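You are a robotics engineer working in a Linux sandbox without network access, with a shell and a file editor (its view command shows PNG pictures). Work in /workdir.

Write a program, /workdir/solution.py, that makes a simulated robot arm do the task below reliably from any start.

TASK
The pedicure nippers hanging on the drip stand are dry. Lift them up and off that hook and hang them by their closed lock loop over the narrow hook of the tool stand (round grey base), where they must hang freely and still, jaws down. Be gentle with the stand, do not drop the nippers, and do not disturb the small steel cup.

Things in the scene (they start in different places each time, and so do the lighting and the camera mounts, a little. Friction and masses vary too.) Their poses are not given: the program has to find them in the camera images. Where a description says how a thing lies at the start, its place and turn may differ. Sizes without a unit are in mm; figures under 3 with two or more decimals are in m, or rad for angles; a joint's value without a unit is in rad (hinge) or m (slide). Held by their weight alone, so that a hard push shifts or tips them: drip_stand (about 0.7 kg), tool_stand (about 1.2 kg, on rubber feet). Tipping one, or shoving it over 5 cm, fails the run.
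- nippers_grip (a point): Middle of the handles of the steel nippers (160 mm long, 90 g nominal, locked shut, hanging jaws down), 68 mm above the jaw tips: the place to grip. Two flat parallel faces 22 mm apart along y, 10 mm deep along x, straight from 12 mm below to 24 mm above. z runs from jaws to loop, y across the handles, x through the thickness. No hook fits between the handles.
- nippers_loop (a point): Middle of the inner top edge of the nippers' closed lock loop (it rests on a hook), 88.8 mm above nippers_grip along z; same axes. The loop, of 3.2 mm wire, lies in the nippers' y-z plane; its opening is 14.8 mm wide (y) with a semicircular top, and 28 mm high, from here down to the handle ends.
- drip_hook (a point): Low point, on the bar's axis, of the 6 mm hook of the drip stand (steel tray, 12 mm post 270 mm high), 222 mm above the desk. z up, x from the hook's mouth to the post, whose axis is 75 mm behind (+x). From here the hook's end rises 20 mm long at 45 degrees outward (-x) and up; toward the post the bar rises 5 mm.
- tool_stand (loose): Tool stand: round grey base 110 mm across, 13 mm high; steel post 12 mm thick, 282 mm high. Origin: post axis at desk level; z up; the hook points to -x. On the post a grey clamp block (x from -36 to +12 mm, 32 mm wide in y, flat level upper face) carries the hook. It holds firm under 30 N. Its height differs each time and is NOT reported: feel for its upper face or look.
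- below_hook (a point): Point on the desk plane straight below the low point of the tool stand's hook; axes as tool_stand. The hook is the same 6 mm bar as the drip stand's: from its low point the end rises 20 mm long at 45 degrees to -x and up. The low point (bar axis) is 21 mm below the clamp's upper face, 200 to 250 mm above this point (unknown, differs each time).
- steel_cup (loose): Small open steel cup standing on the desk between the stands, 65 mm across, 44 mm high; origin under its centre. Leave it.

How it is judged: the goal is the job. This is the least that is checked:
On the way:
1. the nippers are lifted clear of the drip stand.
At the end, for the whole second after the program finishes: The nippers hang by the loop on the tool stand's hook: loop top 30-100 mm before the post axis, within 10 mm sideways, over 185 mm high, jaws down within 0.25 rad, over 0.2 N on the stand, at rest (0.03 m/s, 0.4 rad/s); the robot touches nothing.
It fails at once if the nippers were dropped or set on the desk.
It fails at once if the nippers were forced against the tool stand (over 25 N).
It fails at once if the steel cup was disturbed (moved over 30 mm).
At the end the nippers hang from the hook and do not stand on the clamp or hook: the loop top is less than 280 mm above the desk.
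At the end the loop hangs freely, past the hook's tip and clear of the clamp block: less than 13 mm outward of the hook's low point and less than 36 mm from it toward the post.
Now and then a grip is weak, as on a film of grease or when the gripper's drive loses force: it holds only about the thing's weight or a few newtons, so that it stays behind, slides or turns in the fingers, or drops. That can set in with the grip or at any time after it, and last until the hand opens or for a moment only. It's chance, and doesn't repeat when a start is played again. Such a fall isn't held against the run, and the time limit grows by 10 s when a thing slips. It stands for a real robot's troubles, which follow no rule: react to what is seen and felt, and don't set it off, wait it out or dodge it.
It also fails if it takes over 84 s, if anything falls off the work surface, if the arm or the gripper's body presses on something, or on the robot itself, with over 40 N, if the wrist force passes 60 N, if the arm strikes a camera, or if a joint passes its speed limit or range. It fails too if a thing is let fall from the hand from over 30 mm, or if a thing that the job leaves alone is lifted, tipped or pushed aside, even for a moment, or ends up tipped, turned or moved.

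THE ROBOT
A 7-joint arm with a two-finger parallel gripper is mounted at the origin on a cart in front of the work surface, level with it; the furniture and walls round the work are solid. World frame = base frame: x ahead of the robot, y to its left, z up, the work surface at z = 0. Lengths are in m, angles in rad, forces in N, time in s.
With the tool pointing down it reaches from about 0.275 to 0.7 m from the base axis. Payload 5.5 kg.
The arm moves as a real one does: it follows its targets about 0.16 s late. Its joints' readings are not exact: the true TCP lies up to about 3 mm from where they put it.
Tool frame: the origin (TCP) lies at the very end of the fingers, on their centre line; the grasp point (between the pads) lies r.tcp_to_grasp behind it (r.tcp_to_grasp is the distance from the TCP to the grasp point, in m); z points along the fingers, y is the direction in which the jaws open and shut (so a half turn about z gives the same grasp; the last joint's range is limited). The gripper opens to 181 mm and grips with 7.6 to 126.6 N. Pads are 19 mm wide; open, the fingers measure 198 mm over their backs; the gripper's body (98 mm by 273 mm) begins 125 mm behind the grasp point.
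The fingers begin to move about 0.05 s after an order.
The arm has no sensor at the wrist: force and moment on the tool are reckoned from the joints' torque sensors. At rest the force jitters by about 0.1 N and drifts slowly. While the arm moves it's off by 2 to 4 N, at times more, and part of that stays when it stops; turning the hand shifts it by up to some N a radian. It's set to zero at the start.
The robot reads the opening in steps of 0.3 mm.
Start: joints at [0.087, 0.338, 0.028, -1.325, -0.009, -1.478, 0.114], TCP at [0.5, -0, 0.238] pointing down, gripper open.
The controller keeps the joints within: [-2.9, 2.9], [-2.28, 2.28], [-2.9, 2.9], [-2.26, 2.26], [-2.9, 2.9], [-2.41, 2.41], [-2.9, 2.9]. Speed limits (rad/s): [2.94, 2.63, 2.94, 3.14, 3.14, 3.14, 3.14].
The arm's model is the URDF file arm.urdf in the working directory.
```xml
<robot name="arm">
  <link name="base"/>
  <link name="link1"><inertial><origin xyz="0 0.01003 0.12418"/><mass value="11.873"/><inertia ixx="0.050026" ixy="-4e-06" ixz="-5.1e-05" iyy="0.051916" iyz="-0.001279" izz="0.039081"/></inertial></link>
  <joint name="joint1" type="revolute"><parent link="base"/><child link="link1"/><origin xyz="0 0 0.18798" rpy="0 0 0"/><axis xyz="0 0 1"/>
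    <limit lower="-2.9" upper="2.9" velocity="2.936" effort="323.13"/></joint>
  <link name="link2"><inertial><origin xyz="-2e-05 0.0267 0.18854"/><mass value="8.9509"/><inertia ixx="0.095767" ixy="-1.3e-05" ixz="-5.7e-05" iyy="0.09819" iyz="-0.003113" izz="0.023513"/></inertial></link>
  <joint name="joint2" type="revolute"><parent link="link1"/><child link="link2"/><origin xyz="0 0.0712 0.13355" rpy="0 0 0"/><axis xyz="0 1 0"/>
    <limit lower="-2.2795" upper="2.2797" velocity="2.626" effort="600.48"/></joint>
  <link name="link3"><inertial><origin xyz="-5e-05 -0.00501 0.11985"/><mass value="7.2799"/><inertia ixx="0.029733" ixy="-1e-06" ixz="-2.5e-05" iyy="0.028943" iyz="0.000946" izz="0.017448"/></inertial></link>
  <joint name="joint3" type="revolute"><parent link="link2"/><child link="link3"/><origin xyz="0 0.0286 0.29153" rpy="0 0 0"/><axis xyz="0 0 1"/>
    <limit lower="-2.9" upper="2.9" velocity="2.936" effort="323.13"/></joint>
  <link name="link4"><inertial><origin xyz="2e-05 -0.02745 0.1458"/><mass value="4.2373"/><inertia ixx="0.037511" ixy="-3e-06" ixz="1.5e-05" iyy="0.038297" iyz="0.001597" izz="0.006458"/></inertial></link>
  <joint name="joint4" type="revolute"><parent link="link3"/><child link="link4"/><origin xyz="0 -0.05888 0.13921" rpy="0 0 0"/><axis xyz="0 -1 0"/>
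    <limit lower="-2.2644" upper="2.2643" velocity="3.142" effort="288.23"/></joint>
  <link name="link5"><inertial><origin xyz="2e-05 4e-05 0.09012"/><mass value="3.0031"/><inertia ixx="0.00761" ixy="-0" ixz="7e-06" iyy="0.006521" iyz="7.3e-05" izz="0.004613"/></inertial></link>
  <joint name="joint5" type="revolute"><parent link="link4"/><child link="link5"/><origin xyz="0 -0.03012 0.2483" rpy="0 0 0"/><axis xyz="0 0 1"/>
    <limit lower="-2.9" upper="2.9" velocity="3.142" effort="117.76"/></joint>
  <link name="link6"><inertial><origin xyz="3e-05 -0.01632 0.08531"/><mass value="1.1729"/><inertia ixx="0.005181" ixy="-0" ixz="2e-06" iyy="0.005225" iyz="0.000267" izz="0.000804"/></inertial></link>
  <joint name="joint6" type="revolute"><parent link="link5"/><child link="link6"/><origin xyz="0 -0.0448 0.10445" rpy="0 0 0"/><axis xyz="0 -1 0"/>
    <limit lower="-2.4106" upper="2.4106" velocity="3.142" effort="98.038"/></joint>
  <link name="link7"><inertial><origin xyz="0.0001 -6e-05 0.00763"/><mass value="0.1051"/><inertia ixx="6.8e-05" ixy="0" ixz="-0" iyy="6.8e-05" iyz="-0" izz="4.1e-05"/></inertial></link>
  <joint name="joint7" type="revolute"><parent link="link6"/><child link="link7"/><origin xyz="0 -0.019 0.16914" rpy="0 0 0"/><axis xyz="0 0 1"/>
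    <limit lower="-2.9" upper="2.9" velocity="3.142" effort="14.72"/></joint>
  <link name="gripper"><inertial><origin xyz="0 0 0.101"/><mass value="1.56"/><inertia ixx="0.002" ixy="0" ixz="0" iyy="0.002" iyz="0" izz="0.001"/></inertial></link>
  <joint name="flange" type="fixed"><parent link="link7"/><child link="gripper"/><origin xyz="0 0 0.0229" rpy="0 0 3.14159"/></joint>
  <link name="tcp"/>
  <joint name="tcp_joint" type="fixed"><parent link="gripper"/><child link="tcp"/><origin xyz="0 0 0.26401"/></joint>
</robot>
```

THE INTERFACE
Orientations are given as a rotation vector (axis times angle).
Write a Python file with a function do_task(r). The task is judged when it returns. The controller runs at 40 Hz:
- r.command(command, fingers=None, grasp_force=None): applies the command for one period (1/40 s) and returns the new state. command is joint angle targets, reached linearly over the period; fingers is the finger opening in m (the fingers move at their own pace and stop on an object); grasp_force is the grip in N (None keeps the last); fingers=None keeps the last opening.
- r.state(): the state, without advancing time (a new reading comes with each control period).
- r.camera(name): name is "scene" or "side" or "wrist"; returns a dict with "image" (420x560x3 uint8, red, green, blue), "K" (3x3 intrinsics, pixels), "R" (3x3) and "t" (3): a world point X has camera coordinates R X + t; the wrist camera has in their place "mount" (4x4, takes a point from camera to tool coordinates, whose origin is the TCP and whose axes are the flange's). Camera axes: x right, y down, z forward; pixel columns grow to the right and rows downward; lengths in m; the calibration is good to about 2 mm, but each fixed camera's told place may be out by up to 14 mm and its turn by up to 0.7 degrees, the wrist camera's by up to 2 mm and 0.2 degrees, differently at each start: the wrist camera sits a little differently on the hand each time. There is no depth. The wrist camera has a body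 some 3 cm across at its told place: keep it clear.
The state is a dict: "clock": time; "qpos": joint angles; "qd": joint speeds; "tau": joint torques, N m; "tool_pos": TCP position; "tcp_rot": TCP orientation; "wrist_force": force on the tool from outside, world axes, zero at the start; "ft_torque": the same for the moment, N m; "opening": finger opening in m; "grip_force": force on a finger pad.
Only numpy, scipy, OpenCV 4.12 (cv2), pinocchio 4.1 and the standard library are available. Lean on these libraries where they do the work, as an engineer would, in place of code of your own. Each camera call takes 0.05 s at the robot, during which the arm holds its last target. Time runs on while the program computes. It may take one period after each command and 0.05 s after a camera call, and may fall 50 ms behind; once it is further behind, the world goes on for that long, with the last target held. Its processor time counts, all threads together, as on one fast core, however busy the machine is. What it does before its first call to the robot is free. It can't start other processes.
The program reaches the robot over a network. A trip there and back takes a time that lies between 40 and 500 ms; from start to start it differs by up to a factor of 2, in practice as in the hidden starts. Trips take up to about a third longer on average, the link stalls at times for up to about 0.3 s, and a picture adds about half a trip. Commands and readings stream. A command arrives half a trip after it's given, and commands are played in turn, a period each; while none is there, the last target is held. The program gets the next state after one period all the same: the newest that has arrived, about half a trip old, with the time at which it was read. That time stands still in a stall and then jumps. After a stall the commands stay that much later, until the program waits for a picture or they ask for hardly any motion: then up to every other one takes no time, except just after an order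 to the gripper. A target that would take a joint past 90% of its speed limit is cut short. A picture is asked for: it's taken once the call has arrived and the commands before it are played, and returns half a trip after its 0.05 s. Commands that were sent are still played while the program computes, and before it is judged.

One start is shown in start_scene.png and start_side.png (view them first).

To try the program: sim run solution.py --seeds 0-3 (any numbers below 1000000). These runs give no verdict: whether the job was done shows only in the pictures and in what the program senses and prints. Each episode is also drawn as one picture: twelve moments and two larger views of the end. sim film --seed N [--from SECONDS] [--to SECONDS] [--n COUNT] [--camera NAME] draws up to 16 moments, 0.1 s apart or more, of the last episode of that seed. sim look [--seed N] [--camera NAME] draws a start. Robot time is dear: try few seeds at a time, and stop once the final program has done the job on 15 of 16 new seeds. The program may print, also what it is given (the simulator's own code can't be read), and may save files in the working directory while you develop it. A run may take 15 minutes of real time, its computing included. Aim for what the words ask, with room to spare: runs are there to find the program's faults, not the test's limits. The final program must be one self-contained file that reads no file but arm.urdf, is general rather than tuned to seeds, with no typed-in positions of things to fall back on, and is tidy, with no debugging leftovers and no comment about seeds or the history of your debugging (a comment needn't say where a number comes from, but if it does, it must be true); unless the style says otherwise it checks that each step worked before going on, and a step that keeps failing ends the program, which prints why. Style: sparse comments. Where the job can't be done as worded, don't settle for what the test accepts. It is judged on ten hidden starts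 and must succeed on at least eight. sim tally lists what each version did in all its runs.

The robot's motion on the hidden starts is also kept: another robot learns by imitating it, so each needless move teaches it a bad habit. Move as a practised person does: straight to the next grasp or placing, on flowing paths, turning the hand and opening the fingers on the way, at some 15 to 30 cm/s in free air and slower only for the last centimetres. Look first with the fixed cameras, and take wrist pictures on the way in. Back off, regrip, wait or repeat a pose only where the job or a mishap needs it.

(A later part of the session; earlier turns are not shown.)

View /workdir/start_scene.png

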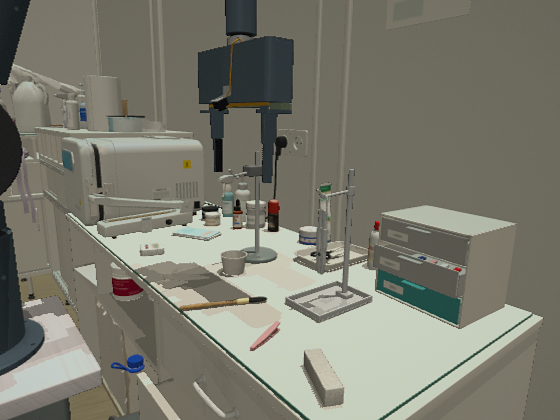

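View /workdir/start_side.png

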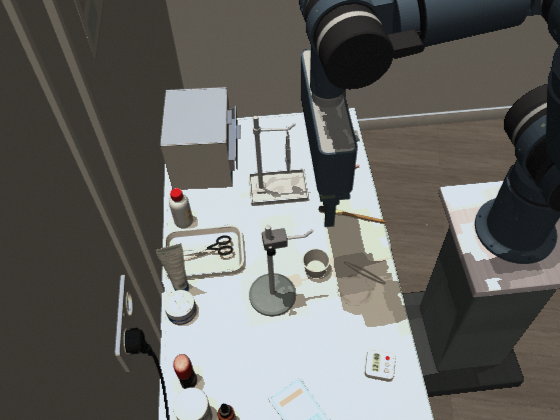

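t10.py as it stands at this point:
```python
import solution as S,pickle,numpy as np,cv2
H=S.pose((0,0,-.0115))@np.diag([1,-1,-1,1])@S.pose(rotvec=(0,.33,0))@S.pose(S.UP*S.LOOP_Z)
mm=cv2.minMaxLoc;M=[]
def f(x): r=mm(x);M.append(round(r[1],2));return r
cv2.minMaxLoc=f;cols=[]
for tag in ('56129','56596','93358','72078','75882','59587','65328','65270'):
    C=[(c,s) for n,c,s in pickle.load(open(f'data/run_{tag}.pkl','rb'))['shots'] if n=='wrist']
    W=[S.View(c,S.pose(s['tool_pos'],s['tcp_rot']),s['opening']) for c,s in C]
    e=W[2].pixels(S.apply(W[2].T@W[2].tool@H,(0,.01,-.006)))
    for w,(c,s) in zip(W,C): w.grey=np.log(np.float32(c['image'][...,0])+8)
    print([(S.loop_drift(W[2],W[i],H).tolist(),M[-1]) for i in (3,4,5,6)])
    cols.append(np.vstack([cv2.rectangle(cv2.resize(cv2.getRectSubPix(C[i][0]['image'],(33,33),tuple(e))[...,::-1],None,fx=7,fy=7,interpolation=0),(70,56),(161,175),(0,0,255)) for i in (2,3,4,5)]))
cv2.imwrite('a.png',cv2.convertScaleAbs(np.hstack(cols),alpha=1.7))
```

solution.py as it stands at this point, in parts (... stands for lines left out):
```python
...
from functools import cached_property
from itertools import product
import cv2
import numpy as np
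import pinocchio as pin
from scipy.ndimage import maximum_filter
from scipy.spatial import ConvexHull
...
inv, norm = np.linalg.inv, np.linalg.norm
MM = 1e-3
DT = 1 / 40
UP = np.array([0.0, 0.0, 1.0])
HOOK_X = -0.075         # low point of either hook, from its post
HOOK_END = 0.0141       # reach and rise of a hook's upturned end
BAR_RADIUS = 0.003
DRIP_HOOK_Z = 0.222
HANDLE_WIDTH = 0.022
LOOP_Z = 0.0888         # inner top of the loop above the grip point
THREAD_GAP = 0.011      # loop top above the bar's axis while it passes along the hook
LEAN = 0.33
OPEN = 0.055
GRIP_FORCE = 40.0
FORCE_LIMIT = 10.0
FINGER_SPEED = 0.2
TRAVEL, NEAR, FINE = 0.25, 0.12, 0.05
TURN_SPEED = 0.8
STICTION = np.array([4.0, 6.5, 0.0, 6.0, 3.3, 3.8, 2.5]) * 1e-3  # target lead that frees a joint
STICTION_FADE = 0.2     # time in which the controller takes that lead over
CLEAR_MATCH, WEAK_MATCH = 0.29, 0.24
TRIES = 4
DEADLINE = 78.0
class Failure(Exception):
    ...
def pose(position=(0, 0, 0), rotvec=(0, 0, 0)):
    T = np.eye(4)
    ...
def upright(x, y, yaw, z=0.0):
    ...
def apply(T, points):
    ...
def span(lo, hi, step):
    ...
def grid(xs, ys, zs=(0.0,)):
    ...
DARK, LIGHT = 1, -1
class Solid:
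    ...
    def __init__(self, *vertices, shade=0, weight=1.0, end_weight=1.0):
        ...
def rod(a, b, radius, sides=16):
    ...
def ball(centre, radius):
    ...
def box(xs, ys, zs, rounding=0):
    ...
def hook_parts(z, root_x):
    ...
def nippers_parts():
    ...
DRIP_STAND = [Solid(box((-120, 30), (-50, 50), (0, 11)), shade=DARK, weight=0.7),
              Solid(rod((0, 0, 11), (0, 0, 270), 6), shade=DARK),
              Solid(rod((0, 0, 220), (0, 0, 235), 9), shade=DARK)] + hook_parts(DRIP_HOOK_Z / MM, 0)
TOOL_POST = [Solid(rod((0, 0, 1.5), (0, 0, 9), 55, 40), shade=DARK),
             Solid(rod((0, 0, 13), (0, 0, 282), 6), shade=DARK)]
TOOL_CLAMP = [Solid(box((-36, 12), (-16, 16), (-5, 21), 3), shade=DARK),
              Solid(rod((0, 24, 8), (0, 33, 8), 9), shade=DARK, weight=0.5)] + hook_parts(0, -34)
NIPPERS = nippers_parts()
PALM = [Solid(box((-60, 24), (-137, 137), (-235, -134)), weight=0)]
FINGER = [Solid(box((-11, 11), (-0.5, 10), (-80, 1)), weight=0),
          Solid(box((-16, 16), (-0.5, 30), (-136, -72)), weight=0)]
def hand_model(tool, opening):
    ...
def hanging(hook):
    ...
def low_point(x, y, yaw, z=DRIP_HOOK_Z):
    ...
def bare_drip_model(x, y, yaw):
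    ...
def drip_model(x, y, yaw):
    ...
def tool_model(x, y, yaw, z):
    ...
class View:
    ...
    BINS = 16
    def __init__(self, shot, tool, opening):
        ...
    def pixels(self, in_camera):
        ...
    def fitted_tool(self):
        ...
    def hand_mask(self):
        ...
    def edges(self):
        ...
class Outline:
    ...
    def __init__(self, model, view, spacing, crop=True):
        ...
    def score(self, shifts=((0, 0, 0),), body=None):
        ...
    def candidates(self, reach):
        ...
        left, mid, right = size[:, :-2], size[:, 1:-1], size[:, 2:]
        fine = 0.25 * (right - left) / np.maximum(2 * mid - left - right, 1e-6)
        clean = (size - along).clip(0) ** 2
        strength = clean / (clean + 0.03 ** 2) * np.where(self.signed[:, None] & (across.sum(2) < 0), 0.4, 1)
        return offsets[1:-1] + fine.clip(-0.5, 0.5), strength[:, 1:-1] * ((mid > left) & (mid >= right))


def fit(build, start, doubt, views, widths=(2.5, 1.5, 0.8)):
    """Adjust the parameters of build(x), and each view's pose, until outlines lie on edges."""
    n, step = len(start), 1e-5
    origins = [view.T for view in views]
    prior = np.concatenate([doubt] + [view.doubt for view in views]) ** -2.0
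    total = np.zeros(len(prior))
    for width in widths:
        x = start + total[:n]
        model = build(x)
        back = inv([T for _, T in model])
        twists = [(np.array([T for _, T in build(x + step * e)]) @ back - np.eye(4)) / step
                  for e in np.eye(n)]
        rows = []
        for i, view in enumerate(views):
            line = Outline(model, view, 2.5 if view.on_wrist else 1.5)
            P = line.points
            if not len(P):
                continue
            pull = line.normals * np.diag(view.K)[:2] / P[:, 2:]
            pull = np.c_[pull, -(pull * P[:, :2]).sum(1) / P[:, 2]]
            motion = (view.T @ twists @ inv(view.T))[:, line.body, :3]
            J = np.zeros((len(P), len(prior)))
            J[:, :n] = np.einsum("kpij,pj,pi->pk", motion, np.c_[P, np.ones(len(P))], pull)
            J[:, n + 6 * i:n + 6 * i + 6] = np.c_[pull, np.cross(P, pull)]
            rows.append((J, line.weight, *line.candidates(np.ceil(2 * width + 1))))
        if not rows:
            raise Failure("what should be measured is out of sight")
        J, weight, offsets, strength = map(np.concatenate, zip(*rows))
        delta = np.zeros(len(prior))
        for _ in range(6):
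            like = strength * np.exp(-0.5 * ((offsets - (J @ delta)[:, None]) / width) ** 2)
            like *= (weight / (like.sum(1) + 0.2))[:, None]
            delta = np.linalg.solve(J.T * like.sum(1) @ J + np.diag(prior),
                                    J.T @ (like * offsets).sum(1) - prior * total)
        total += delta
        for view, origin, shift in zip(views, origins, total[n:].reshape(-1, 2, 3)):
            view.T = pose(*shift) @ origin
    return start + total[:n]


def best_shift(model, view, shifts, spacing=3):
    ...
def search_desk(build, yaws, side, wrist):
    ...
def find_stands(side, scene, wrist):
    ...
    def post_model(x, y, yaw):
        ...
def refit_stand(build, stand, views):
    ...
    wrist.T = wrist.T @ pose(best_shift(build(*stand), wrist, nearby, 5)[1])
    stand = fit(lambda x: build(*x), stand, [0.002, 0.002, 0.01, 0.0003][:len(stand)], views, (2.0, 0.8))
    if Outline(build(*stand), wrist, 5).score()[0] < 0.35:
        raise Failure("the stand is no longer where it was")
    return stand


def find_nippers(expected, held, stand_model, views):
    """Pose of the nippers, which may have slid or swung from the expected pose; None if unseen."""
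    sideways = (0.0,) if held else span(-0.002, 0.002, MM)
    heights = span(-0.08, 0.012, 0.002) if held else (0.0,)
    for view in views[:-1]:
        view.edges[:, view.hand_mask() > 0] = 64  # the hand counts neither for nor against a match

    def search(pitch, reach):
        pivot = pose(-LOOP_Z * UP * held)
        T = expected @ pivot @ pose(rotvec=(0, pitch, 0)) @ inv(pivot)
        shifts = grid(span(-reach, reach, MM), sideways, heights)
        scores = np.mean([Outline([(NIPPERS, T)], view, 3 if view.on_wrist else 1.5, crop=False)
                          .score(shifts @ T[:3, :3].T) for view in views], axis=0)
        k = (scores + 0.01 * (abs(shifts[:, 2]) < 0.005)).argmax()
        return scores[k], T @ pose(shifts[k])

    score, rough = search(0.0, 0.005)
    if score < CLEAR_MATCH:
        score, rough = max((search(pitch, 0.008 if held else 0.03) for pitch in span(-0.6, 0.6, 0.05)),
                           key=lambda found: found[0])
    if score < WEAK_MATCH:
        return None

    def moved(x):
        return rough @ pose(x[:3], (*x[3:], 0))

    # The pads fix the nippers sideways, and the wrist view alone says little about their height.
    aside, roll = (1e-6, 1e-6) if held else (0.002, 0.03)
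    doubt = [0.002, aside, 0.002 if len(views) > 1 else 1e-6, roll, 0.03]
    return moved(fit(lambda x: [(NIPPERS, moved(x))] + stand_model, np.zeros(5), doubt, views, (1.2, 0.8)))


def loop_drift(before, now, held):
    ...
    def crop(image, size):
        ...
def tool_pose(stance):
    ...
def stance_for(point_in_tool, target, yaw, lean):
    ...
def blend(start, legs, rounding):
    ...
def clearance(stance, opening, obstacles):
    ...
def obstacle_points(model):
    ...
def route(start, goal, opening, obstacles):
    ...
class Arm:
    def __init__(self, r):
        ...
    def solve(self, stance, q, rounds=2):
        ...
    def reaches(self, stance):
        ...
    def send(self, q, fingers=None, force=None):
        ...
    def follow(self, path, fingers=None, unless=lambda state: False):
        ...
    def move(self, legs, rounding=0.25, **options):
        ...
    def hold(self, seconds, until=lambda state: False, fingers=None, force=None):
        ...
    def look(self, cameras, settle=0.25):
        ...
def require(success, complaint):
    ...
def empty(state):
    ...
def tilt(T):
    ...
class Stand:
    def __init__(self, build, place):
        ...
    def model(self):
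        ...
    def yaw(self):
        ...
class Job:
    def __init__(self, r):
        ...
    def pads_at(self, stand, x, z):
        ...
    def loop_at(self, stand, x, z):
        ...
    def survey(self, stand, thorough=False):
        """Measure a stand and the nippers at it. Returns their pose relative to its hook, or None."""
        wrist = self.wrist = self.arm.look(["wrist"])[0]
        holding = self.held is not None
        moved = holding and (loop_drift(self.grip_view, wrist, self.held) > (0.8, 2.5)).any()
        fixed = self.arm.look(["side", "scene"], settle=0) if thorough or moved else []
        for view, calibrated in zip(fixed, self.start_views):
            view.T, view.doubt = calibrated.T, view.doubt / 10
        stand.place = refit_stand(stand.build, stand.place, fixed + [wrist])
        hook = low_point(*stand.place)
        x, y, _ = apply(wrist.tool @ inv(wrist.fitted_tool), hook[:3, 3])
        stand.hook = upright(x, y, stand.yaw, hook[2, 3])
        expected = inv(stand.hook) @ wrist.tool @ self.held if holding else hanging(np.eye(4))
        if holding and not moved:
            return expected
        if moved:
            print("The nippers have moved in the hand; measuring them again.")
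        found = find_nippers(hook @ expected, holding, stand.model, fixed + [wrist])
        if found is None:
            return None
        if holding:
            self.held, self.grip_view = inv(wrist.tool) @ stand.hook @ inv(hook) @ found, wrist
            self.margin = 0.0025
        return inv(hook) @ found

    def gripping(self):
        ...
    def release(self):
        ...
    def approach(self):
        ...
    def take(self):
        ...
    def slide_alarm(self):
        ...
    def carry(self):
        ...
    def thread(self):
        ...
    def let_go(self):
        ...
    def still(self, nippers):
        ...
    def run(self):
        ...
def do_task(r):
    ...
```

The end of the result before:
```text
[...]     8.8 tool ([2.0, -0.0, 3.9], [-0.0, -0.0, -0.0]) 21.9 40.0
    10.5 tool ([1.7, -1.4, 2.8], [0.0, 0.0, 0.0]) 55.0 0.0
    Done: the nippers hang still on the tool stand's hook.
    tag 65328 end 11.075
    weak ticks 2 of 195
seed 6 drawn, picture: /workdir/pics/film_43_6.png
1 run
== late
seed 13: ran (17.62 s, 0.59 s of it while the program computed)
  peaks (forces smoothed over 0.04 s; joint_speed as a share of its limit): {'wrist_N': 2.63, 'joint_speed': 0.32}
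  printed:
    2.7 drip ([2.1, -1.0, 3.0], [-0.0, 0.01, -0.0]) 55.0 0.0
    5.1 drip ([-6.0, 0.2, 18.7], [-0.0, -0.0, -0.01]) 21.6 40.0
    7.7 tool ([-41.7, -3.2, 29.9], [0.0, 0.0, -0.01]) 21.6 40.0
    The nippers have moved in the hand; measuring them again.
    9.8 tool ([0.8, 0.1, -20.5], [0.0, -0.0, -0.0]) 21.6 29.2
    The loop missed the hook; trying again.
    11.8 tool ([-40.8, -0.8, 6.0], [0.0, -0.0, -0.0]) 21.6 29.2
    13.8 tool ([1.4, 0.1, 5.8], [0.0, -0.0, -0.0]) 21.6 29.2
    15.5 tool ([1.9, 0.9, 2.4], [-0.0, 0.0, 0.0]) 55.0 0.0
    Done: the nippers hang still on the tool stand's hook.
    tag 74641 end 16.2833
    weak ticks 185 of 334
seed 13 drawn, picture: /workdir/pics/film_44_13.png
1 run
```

```bash
cd /workdir; inj(){ (cat solution.py dev.py; echo "MODE='$1';TICKS=$2"; cat inj.py) > inj_$1.py; echo "== $1"; sim run inj_$1.py --seeds $3; }
inj slide 5 1; sim run solution.py --seeds 100-107
```

```text
== slide
seed 1: ran (18.3 s, 0.76 s of it while the program computed)
  peaks (forces smoothed over 0.04 s; joint_speed as a share of its limit): {'wrist_N': 3.65, 'joint_speed': 0.32}
  printed:
    2.9 drip ([1.9, -0.3, 3.0], [-0.01, -0.0, 0.0]) 55.0 0.0
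    The nippers have moved in the hand; measuring them again.
    5.5 drip ([-8.4, -0.3, 18.8], [-0.0, 0.0, 0.0]) 21.6 40.0
    The nippers slid in the fingers; carrying them higher.
    The nippers have moved in the hand; measuring them again.
    9.2 tool ([-39.3, -1.1, 3.6], [0.0, 0.01, -0.0]) 20.1 40.0
    11.1 tool ([1.7, 1.2, 5.5], [0.0, 0.01, -0.0]) 20.1 40.0
    13.0 tool ([2.0, -0.1, 2.6], [0.02, -0.0, 0.0]) 55.0 0.0
    Done: the nippers hang still on the tool stand's hook.
    tag 56596 end 16.9667
    weak ticks 16 of 231
seed 1 drawn, picture: /workdir/pics/film_45_1.png
1 run
seed 100: ran (13.82 s, 0.54 s of it while the program computed)
  peaks (forces smoothed over 0.04 s; joint_speed as a share of its limit): {'wrist_N': 2.15, 'joint_speed': 0.38}
  printed:
    Done: the nippers hang still on the tool stand's hook.
seed 101: ran (13.12 s, 0.63 s of it while the program computed)
  peaks (forces smoothed over 0.04 s; joint_speed as a share of its limit): {'wrist_N': 2.2, 'joint_speed': 0.33}
  printed:
    The nippers have moved in the hand; measuring them again.
    Done: the nippers hang still on the tool stand's hook.
seed 102: ran (12.7 s, 0.53 s of it while the program computed)
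  peaks (forces smoothed over 0.04 s; joint_speed as a share of its limit): {'wrist_N': 2.13, 'joint_speed': 0.33}
  printed:
    Done: the nippers hang still on the tool stand's hook.
seed 103: ran (13.43 s, 0.62 s of it while the program computed)
  peaks (forces smoothed over 0.04 s; joint_speed as a share of its limit): {'wrist_N': 2.32, 'joint_speed': 0.35}
  printed:
    Done: the nippers hang still on the tool stand's hook.
seed 104: ran (13.02 s, 0.5 s of it while the program computed)
  peaks (forces smoothed over 0.04 s; joint_speed as a share of its limit): {'wrist_N': 2.15, 'joint_speed': 0.36}
  printed:
    Done: the nippers hang still on the tool stand's hook.
seed 105: ran (13.18 s, 0.56 s of it while the program computed)
  peaks (forces smoothed over 0.04 s; joint_speed as a share of its limit): {'wrist_N': 2.07, 'joint_speed': 0.3}
  printed:
    Done: the nippers hang still on the tool stand's hook.
seed 106: ran (13.21 s, 0.6 s of it while the program computed)
  peaks (forces smoothed over 0.04 s; joint_speed as a share of its limit): {'wrist_N': 2.12, 'joint_speed': 0.28}
  printed:
    The nippers have moved in the hand; measuring them again.
    Done: the nippers hang still on the tool stand's hook.
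seed 107: ran (12.66 s, 0.48 s of it while the program computed)
  peaks (forces smoothed over 0.04 s; joint_speed as a share of its limit): {'wrist_N': 1.91, 'joint_speed': 0.37}
  printed:
    Done: the nippers hang still on the tool stand's hook.
seed 100 drawn, picture: /workdir/pics/film_53_100.png
seed 101 drawn, picture: /workdir/pics/film_53_101.png
seed 102 drawn, picture: /workdir/pics/film_53_102.png
seed 103 drawn, picture: /workdir/pics/film_53_103.png
seed 104 drawn, picture: /workdir/pics/film_53_104.png
seed 105 drawn, picture: /workdir/pics/film_53_105.png
seed 106 drawn, picture: /workdir/pics/film_53_106.png
seed 107 drawn, picture: /workdir/pics/film_53_107.png
8 run
```

```bash
cd /workdir; cat solution.py dev.py > try2.py; sim run try2.py --seeds 101,106 | tee o.txt
cat > t10.py <<'E'
import solution as S,pickle,numpy as np,cv2,sys
H=S.pose((0,0,-.0115))@np.diag([1,-1,-1,1])@S.pose(rotvec=(0,.33,0))@S.pose(S.UP*S.LOOP_Z)
mm=cv2.minMaxLoc;M=[]
def f(x): r=mm(x);M.append((round(r[1],2),r[3]));return r
cv2.minMaxLoc=f;cols=[]
for tag in sys.argv[1:]:
    C=[(c,s) for n,c,s in pickle.load(open(f'data/run_{tag}.pkl','rb'))['shots'] if n=='wrist']
    W=[S.View(c,S.pose(s['tool_pos'],s['tcp_rot']),s['opening']) for c,s in C]
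    e=W[2].pixels(S.apply(W[2].T@W[2].tool@H,(0,.01,-.006)))
    print([(S.loop_drift(W[2],W[i],H).tolist(),M[-1]) for i in (3,4,5)])
    cols.append(np.hstack([cv2.rectangle(cv2.resize(cv2.getRectSubPix(C[i][0]['image'],(73,43),tuple(e+(20,5)))[...,::-1],None,fx=6,fy=6,interpolation=0),(60,48),(138,150),(0,0,255)) for i in (2,3,4,5)]))
cv2.imwrite('a.png',cv2.convertScaleAbs(np.vstack(cols),alpha=1.5))
E
python3 t10.py 56596 $(grep -o "tag [0-9]*" o.txt | cut -c5-)
```

View /workdir/a.png

```text
seed 101: ran (12.76 s, 0.57 s of it while the program computed)
  peaks (forces smoothed over 0.04 s; joint_speed as a share of its limit): {'wrist_N': 2.2, 'joint_speed': 0.33}
  printed:
    2.4 drip ([1.9, -0.6, 3.0], [-0.0, -0.0, -0.0]) 55.0 0.0
    4.7 drip ([-8.2, -0.2, 17.7], [0.0, 0.0, -0.0]) 21.6 40.0
    7.1 tool ([-40.4, -4.3, 29.7], [0.0, -0.0, -0.02]) 21.6 40.0
    8.8 tool ([2.3, 0.7, 3.7], [0.0, -0.0, -0.0]) 21.6 40.0
    10.7 tool ([1.8, 0.2, 3.0], [-0.01, 0.0, -0.0]) 55.0 0.0
    Done: the nippers hang still on the tool stand's hook.
    tag 59224 end 11.3833
    weak ticks 0 of 203
seed 106: ran (13.25 s, 0.62 s of it while the program computed)
  peaks (forces smoothed over 0.04 s; joint_speed as a share of its limit): {'wrist_N': 2.12, 'joint_speed': 0.28}
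  printed:
    2.5 drip ([2.0, -0.9, 3.0], [0.02, -0.0, 0.0]) 55.0 0.0
    5.1 drip ([-5.9, -0.1, 18.8], [-0.0, -0.0, 0.0]) 21.6 40.0
    The nippers have moved in the hand; measuring them again.
    7.9 tool ([-41.3, -3.9, 30.7], [0.0, -0.0, -0.01]) 21.6 40.0
    9.7 tool ([1.8, 0.5, 5.9], [0.0, -0.0, -0.0]) 21.6 40.0
    11.3 tool ([2.1, 0.7, 2.6], [-0.01, 0.0, -0.0]) 55.0 0.0
    Done: the nippers hang still on the tool stand's hook.
    tag 85543 end 11.925
    weak ticks 10 of 201
seed 101 drawn, picture: /workdir/pics/film_55_101.png
seed 106 drawn, picture: /workdir/pics/film_55_106.png
2 run
[([2.0, 1.0], (0.98, (8, 20))), ([inf, inf], (-0.2, (0, 32))), ([inf, inf], (-0.18, (0, 32)))]
[([0.0, 0.25], (1.0, (16, 15))), ([0.25, 0.25], (0.99, (17, 15))), ([0.0, 0.25], (0.99, (16, 15)))]
[([0.25, 0.5], (1.0, (17, 18))), ([inf, inf], (0.81, (22, 16))), ([0.75, 0.0], (0.92, (19, 16)))]
```

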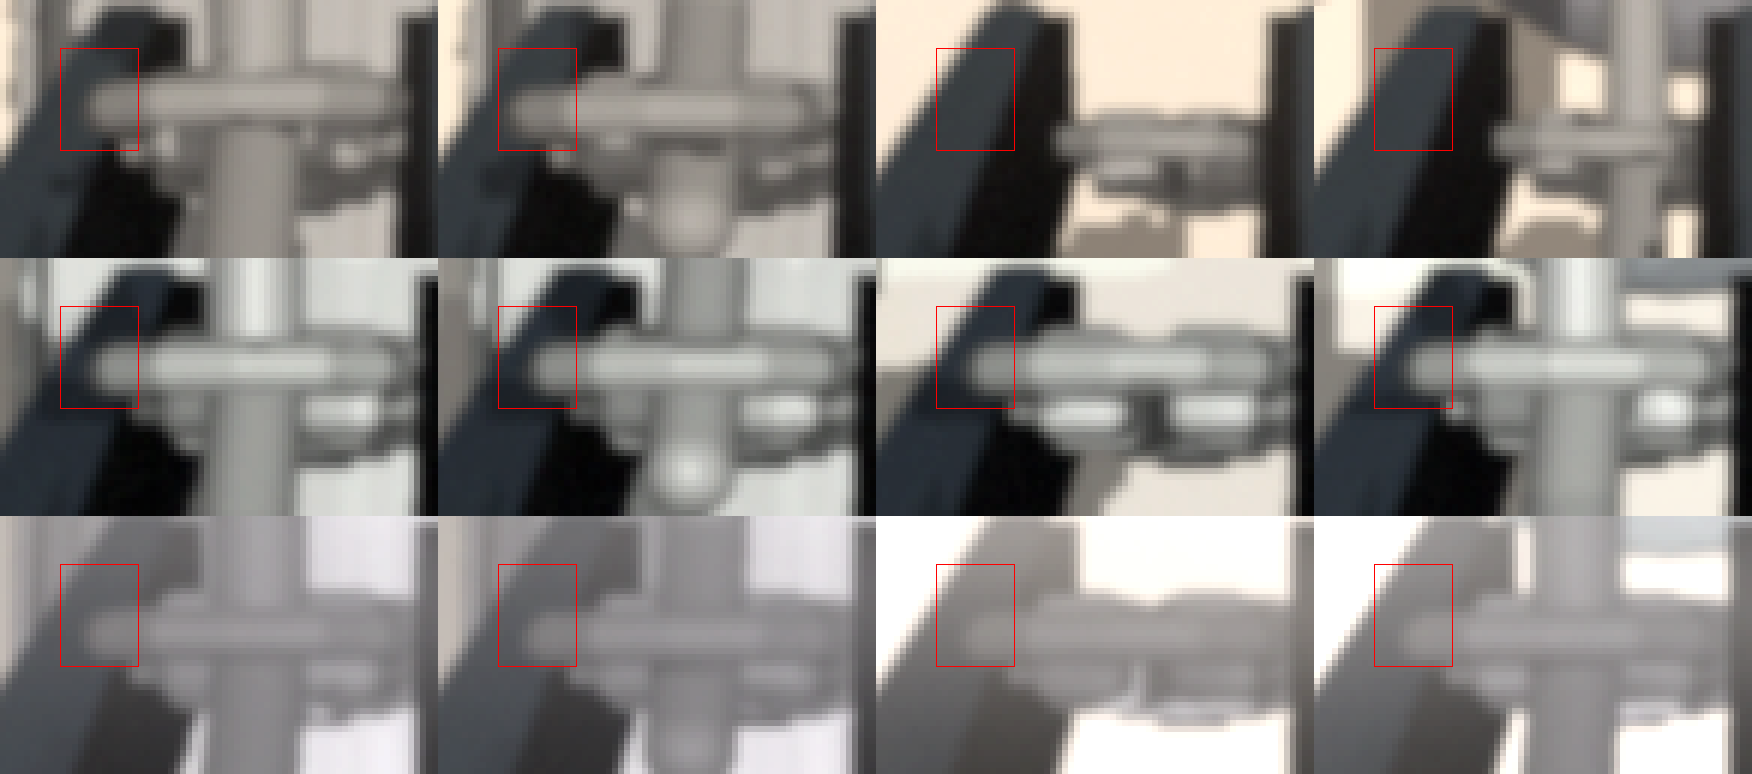

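```bash
cd /workdir; python3 - <<'E'
s=open('solution.py').read()
s=s.replace('''def find_nippers(expected, held, stand_model, views):
    """Pose of the nippers, which may have slid or swung from the expected pose; None if unseen."""
''','''def find_nippers(expected, grip_depth, stand_model, views):
    """Pose of the nippers, which may have slid or swung from the expected pose; None if unseen.

    grip_depth is how far below the loop's top the pads last held them, or None if they hang.
    """
    held = grip_depth is not None
''').replace("span(-0.08, 0.012, 0.002) if held","span(0.005, LOOP_Z + 0.004, 0.002) - grip_depth if held")
s=s.replace("        found = find_nippers(hook @ expected, holding,","        grip_depth = norm(self.held[:3, 3] - self.pad) if holding else None\n        found = find_nippers(hook @ expected, grip_depth,")
s=s.replace("> (0.8, 2.5)","> (1.1, 2.6)").replace("The nippers have moved in the hand","The nippers may have moved in the hand").replace("views, widths=(2.5, 1.5, 0.8)):","views, widths):").replace("Returns their pose","Returns their pose")
open('solution.py','w').write(s)
E
sim run solution.py --seeds 200-207 | grep -v drawn
```

```text
seed 200: ran (13.0 s, 0.52 s of it while the program computed)
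  peaks (forces smoothed over 0.04 s; joint_speed as a share of its limit): {'wrist_N': 2.09, 'joint_speed': 0.4}
  printed:
    Done: the nippers hang still on the tool stand's hook.
seed 201: ran (13.12 s, 0.5 s of it while the program computed)
  peaks (forces smoothed over 0.04 s; joint_speed as a share of its limit): {'wrist_N': 2.49, 'joint_speed': 0.3}
  printed:
    Done: the nippers hang still on the tool stand's hook.
seed 202: ran (12.7 s, 0.53 s of it while the program computed)
  peaks (forces smoothed over 0.04 s; joint_speed as a share of its limit): {'wrist_N': 2.19, 'joint_speed': 0.29}
  printed:
    Done: the nippers hang still on the tool stand's hook.
seed 203: ran (12.74 s, 0.55 s of it while the program computed)
  peaks (forces smoothed over 0.04 s; joint_speed as a share of its limit): {'wrist_N': 2.2, 'joint_speed': 0.3}
  printed:
    Done: the nippers hang still on the tool stand's hook.
seed 204: ran (14.67 s, 0.53 s of it while the program computed)
  peaks (forces smoothed over 0.04 s; joint_speed as a share of its limit): {'wrist_N': 2.21, 'joint_speed': 0.32}
  printed:
    Done: the nippers hang still on the tool stand's hook.
seed 205: ran (14.5 s, 0.48 s of it while the program computed)
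  peaks (forces smoothed over 0.04 s; joint_speed as a share of its limit): {'wrist_N': 2.52, 'joint_speed': 0.36}
  printed:
    Done: the nippers hang still on the tool stand's hook.
seed 206: ran (16.34 s, 0.73 s of it while the program computed)
  peaks (forces smoothed over 0.04 s; joint_speed as a share of its limit): {'wrist_N': 2.13, 'joint_speed': 0.37}
  printed:
    The grip did not hold; gripping again.
    The nippers may have moved in the hand; measuring them again.
    Done: the nippers hang still on the tool stand's hook.
seed 207: ran (14.38 s, 0.53 s of it while the program computed)
  peaks (forces smoothed over 0.04 s; joint_speed as a share of its limit): {'wrist_N': 1.92, 'joint_speed': 0.34}
  printed:
    Done: the nippers hang still on the tool stand's hook.
8 run
```

```bash
cd /workdir; sim run solution.py --seeds 208-215 | grep -v drawn; python3 -c "
import cv2,glob,numpy as np
I=[]
for s in range(200,216):
  m=cv2.imread(glob.glob('pics/film_*_%d.png'%s)[-1]);I.append(np.hstack([m[675:1075,200:370],m[700:1100,780:1060]]))
cv2.imwrite('a.png',np.vstack([np.hstack(I[i:i+4]) for i in range(0,16,4)]))"; sim film --seed 206 --from 0.8 --to 13 --n 16 --camera side | tee o.txt; cp $(grep -o '/workdir/pics/[^ ]*png' o.txt) b.png
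```

View /workdir/a.png

View /workdir/b.png

```text
seed 208: ran (13.44 s, 0.57 s of it while the program computed)
  peaks (forces smoothed over 0.04 s; joint_speed as a share of its limit): {'wrist_N': 2.08, 'joint_speed': 0.37}
  printed:
    Done: the nippers hang still on the tool stand's hook.
seed 209: ran (14.16 s, 0.57 s of it while the program computed)
  peaks (forces smoothed over 0.04 s; joint_speed as a share of its limit): {'wrist_N': 2.42, 'joint_speed': 0.23}
  printed:
    Done: the nippers hang still on the tool stand's hook.
seed 210: ran (12.99 s, 0.55 s of it while the program computed)
  peaks (forces smoothed over 0.04 s; joint_speed as a share of its limit): {'wrist_N': 2.15, 'joint_speed': 0.37}
  printed:
    Done: the nippers hang still on the tool stand's hook.
seed 211: ran (12.32 s, 0.57 s of it while the program computed)
  peaks (forces smoothed over 0.04 s; joint_speed as a share of its limit): {'wrist_N': 2.79, 'joint_speed': 0.43}
  printed:
    Done: the nippers hang still on the tool stand's hook.
seed 212: ran (13.81 s, 0.53 s of it while the program computed)
  peaks (forces smoothed over 0.04 s; joint_speed as a share of its limit): {'wrist_N': 2.17, 'joint_speed': 0.3}
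  printed:
    Done: the nippers hang still on the tool stand's hook.
seed 213: ran (12.57 s, 0.53 s of it while the program computed)
  peaks (forces smoothed over 0.04 s; joint_speed as a share of its limit): {'wrist_N': 2.28, 'joint_speed': 0.39}
  printed:
    Done: the nippers hang still on the tool stand's hook.
seed 214: ran (12.42 s, 0.57 s of it while the program computed)
  peaks (forces smoothed over 0.04 s; joint_speed as a share of its limit): {'wrist_N': 2.33, 'joint_speed': 0.36}
  printed:
    Done: the nippers hang still on the tool stand's hook.
seed 215: ran (12.84 s, 0.58 s of it while the program computed)
  peaks (forces smoothed over 0.04 s; joint_speed as a share of its limit): {'wrist_N': 2.29, 'joint_speed': 0.29}
  printed:
    Done: the nippers hang still on the tool stand's hook.
8 run
picture: /workdir/pics/part_0_206.png
```

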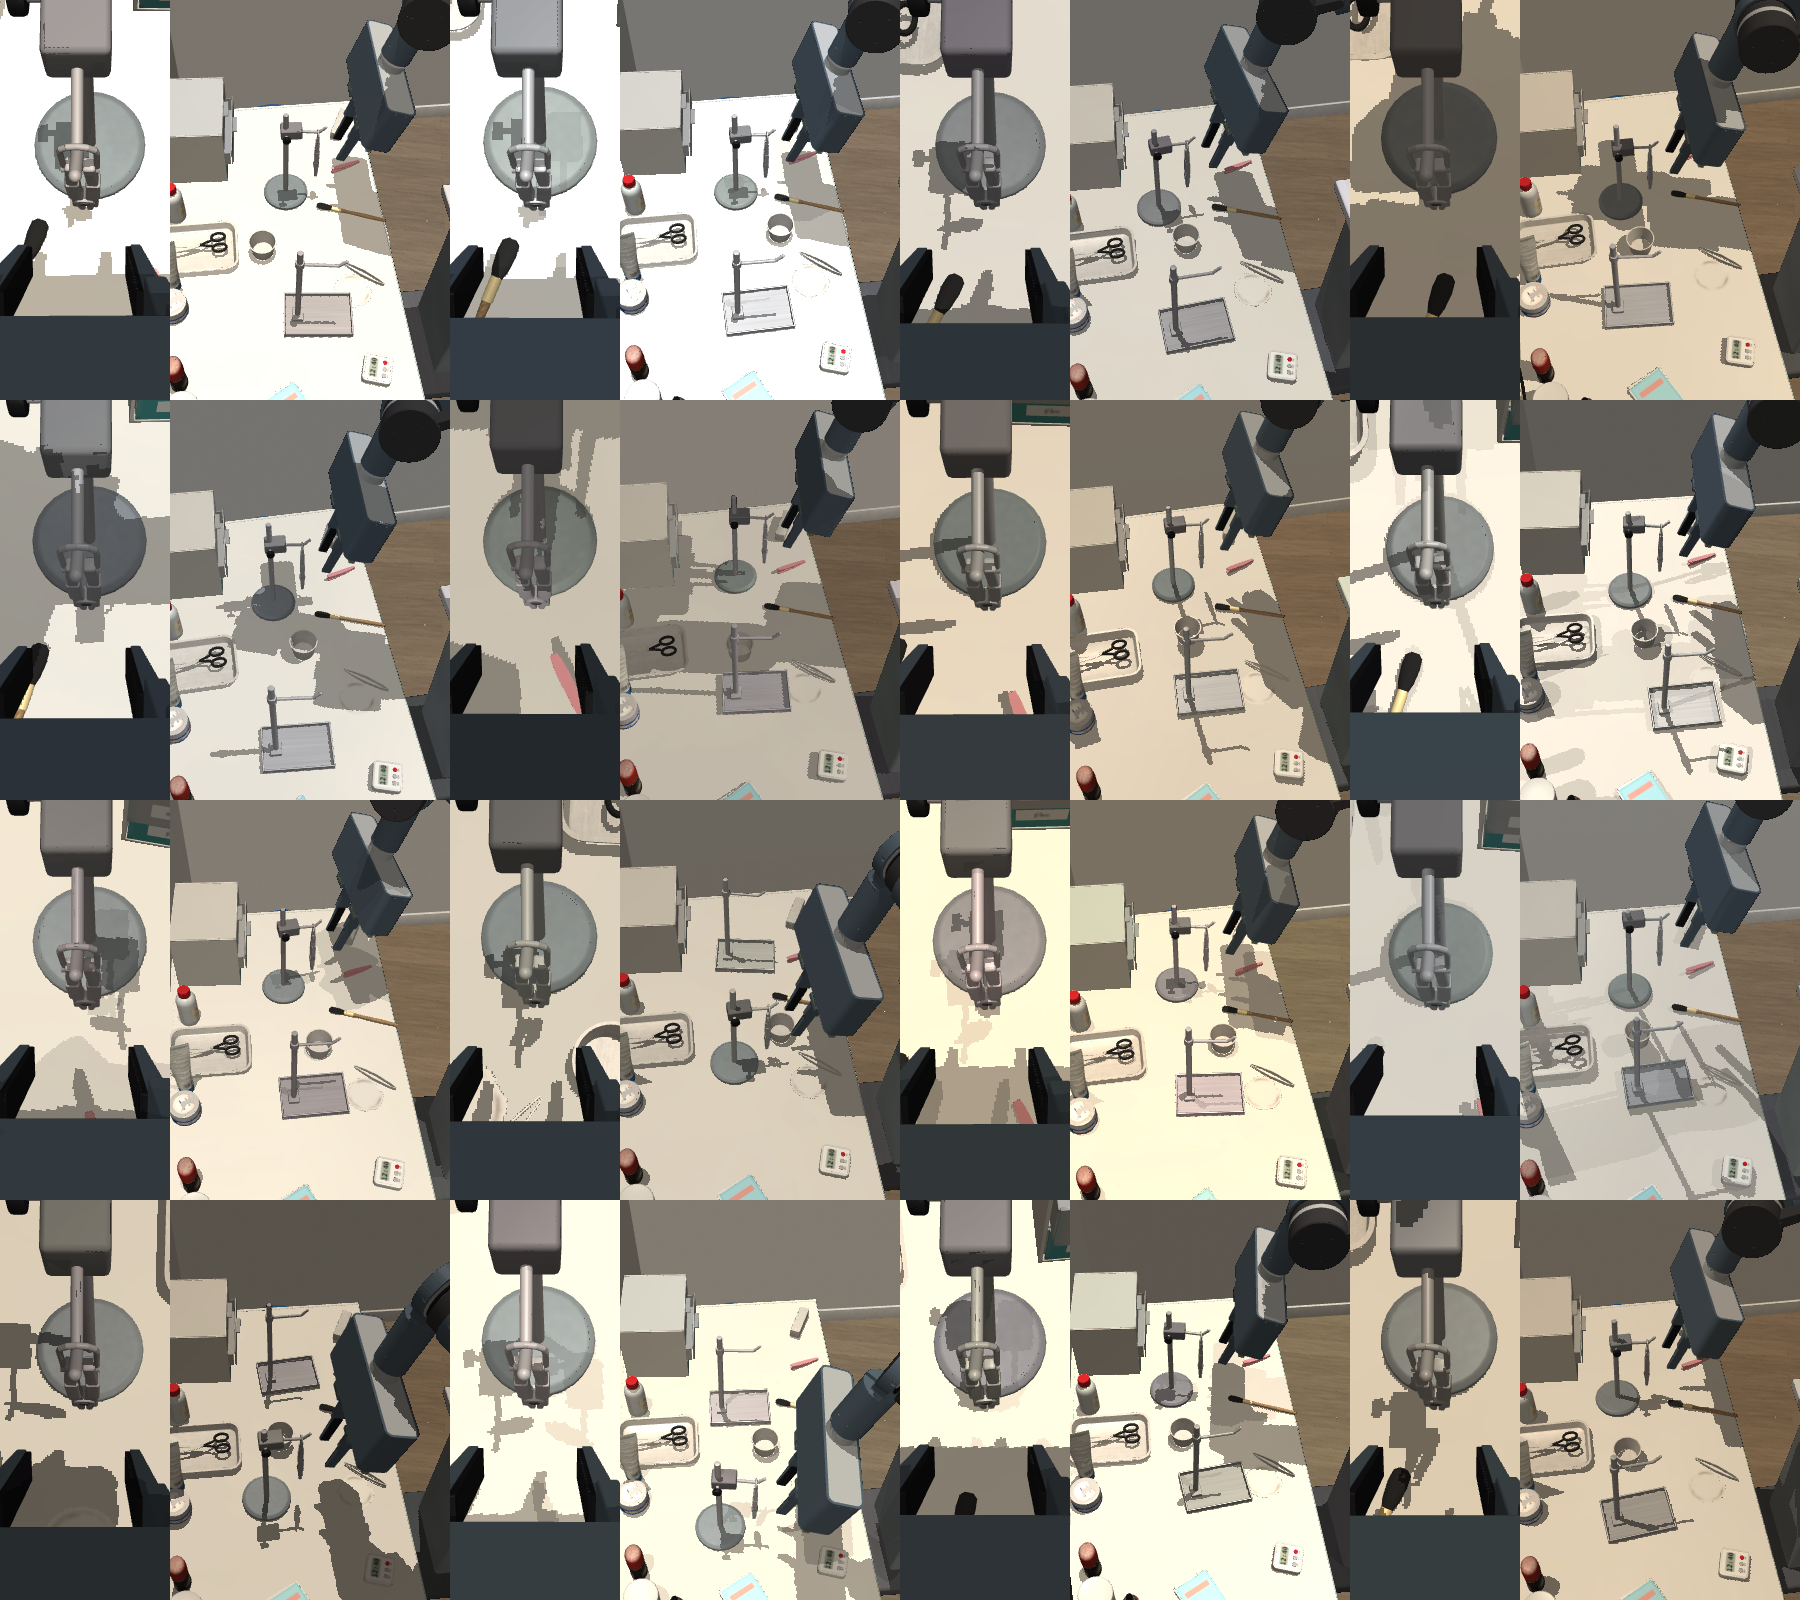

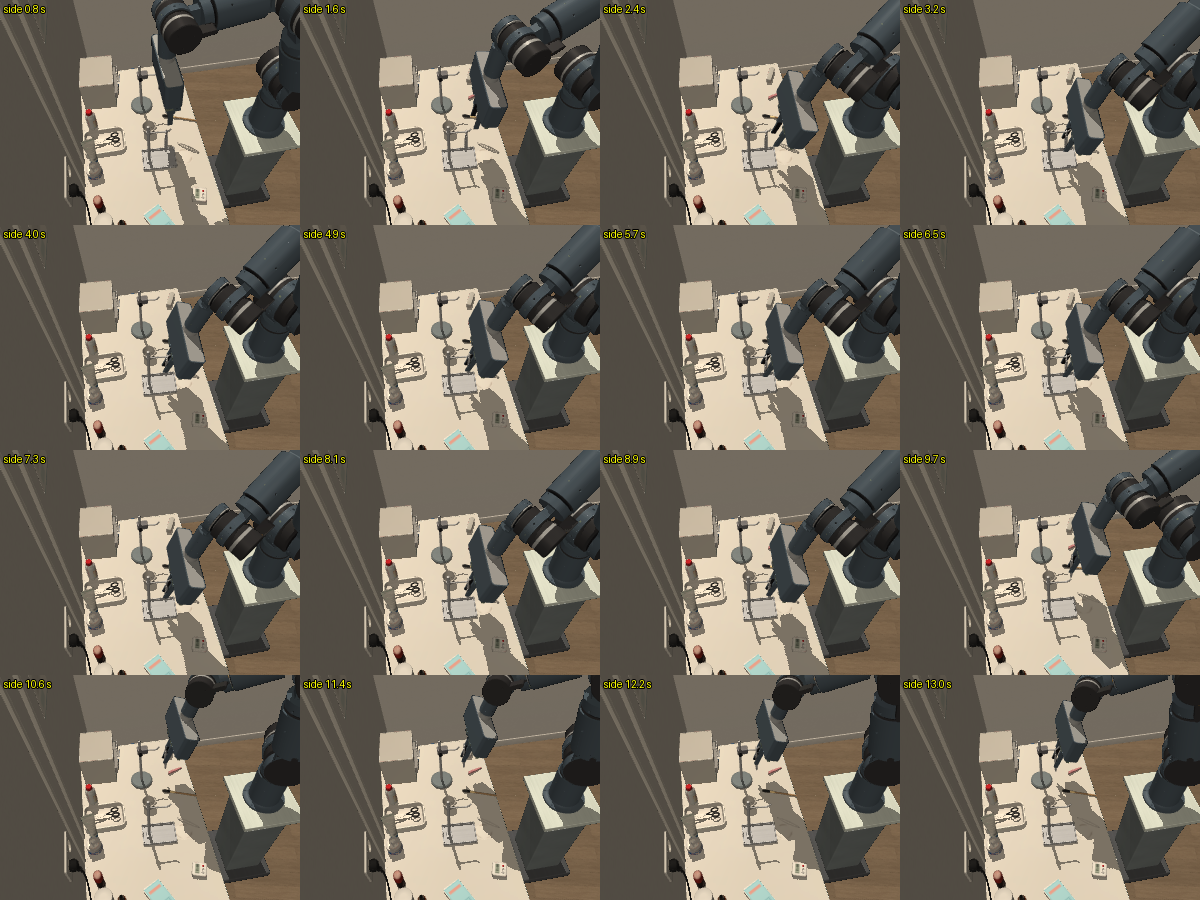

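```bash
cd /workdir; grep -nE "DBG|PROF|pickle|seed|open\(" solution.py; grep -n "#" solution.py | cut -c1-150; wc -l solution.py; sim tally; mkdir -p dev; mv $(ls *.py | grep -v '^solution.py$') a.png b.png c.png o.txt data dev/; ls
```

```text
22:HOOK_X = -0.075         # low point of either hook, from its post
23:HOOK_END = 0.0141       # reach and rise of a hook's upturned end
27:LOOP_Z = 0.0888         # inner top of the loop above the grip point
28:THREAD_GAP = 0.011      # loop top above the bar's axis while it passes along the hook
37:STICTION = np.array([4.0, 6.5, 0.0, 6.0, 3.3, 3.8, 2.5]) * 1e-3  # target lead that frees a joint
38:STICTION_FADE = 0.2     # time in which the controller takes that lead over
72:# ---------------------------------------------------------------- shapes, in mm
164:# ---------------------------------------------------------------- edge fitting
340:# ---------------------------------------------------------------- finding things
406:        view.edges[:, view.hand_mask() > 0] = 64  # the hand counts neither for nor against a match
427:    # The pads fix the nippers sideways, and the wrist view alone says little about their height.
448:# ---------------------------------------------------------------- motion
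449:# A stance is (x, y, z, yaw, lean) of the TCP; with lean > 0 the fingers point down and ahead.
576:# ---------------------------------------------------------------- the job
594:        self.hook = low_point(*place)  # in the arm's own reckoning
611:        self.held = None  # pose of the nippers in the tool frame
612:        self.grip_view = self.wrist = None  # wrist pictures: when self.held was set, and the latest
613:        self.margin = 0.0  # left between loop and bar at release; more after a slip
784 solution.py
versions 1-6: 36 runs
version 7, inj_stay.py: 1 runs, on seeds 10; peak wrist force 2 N, highest fall 0 mm, largest shift of a thing to be left alone 0 mm
version 8, inj_slide.py: 1 runs, on seeds 14; peak wrist force 2 N, highest fall 0 mm, largest shift of a thing to be left alone 0 mm
version 9, inj_late.py: 1 runs, on seeds 15; peak wrist force 3 N, highest fall 0 mm, largest shift of a thing to be left alone 0 mm
version 10, inj_turn.py: 1 runs, on seeds 8; peak wrist force 2 N, highest fall 0 mm, largest shift of a thing to be left alone 0 mm
version 11, inj_slide.py: 1 runs, on seeds 12; peak wrist force 2 N, highest fall 16 mm, largest shift of a thing to be left alone 0 mm
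version 12, inj_late.py: 1 runs, on seeds 7; peak wrist force 7 N, highest fall 21 mm, largest shift of a thing to be left alone 0 mm
version 13, inj_slide.py: 1 runs, on seeds 6; peak wrist force 2 N, highest fall 1 mm, largest shift of a thing to be left alone 0 mm
version 14, inj_late.py: 1 runs, on seeds 13; peak wrist force 3 N, highest fall 1 mm, largest shift of a thing to be left alone 0 mm
version 15, inj_slide.py: 1 runs, on seeds 1; peak wrist force 4 N, highest fall 24 mm, largest shift of a thing to be left alone 0 mm
version 16, solution.py: 8 runs, on seeds 100-107; peak wrist force 2 N, highest fall 1 mm, largest shift of a thing to be left alone 0 mm
version 17, try2.py: 2 runs, on seeds 101,106; peak wrist force 2 N, highest fall 1 mm, largest shift of a thing to be left alone 0 mm
version 18, solution.py as it stands: 16 runs, on seeds 200-215; peak wrist force 3 N, highest fall 2 mm, largest shift of a thing to be left alone 0 mm
arm.urdf
dev
pics
solution.py
start_scene.png
start_side.png
```

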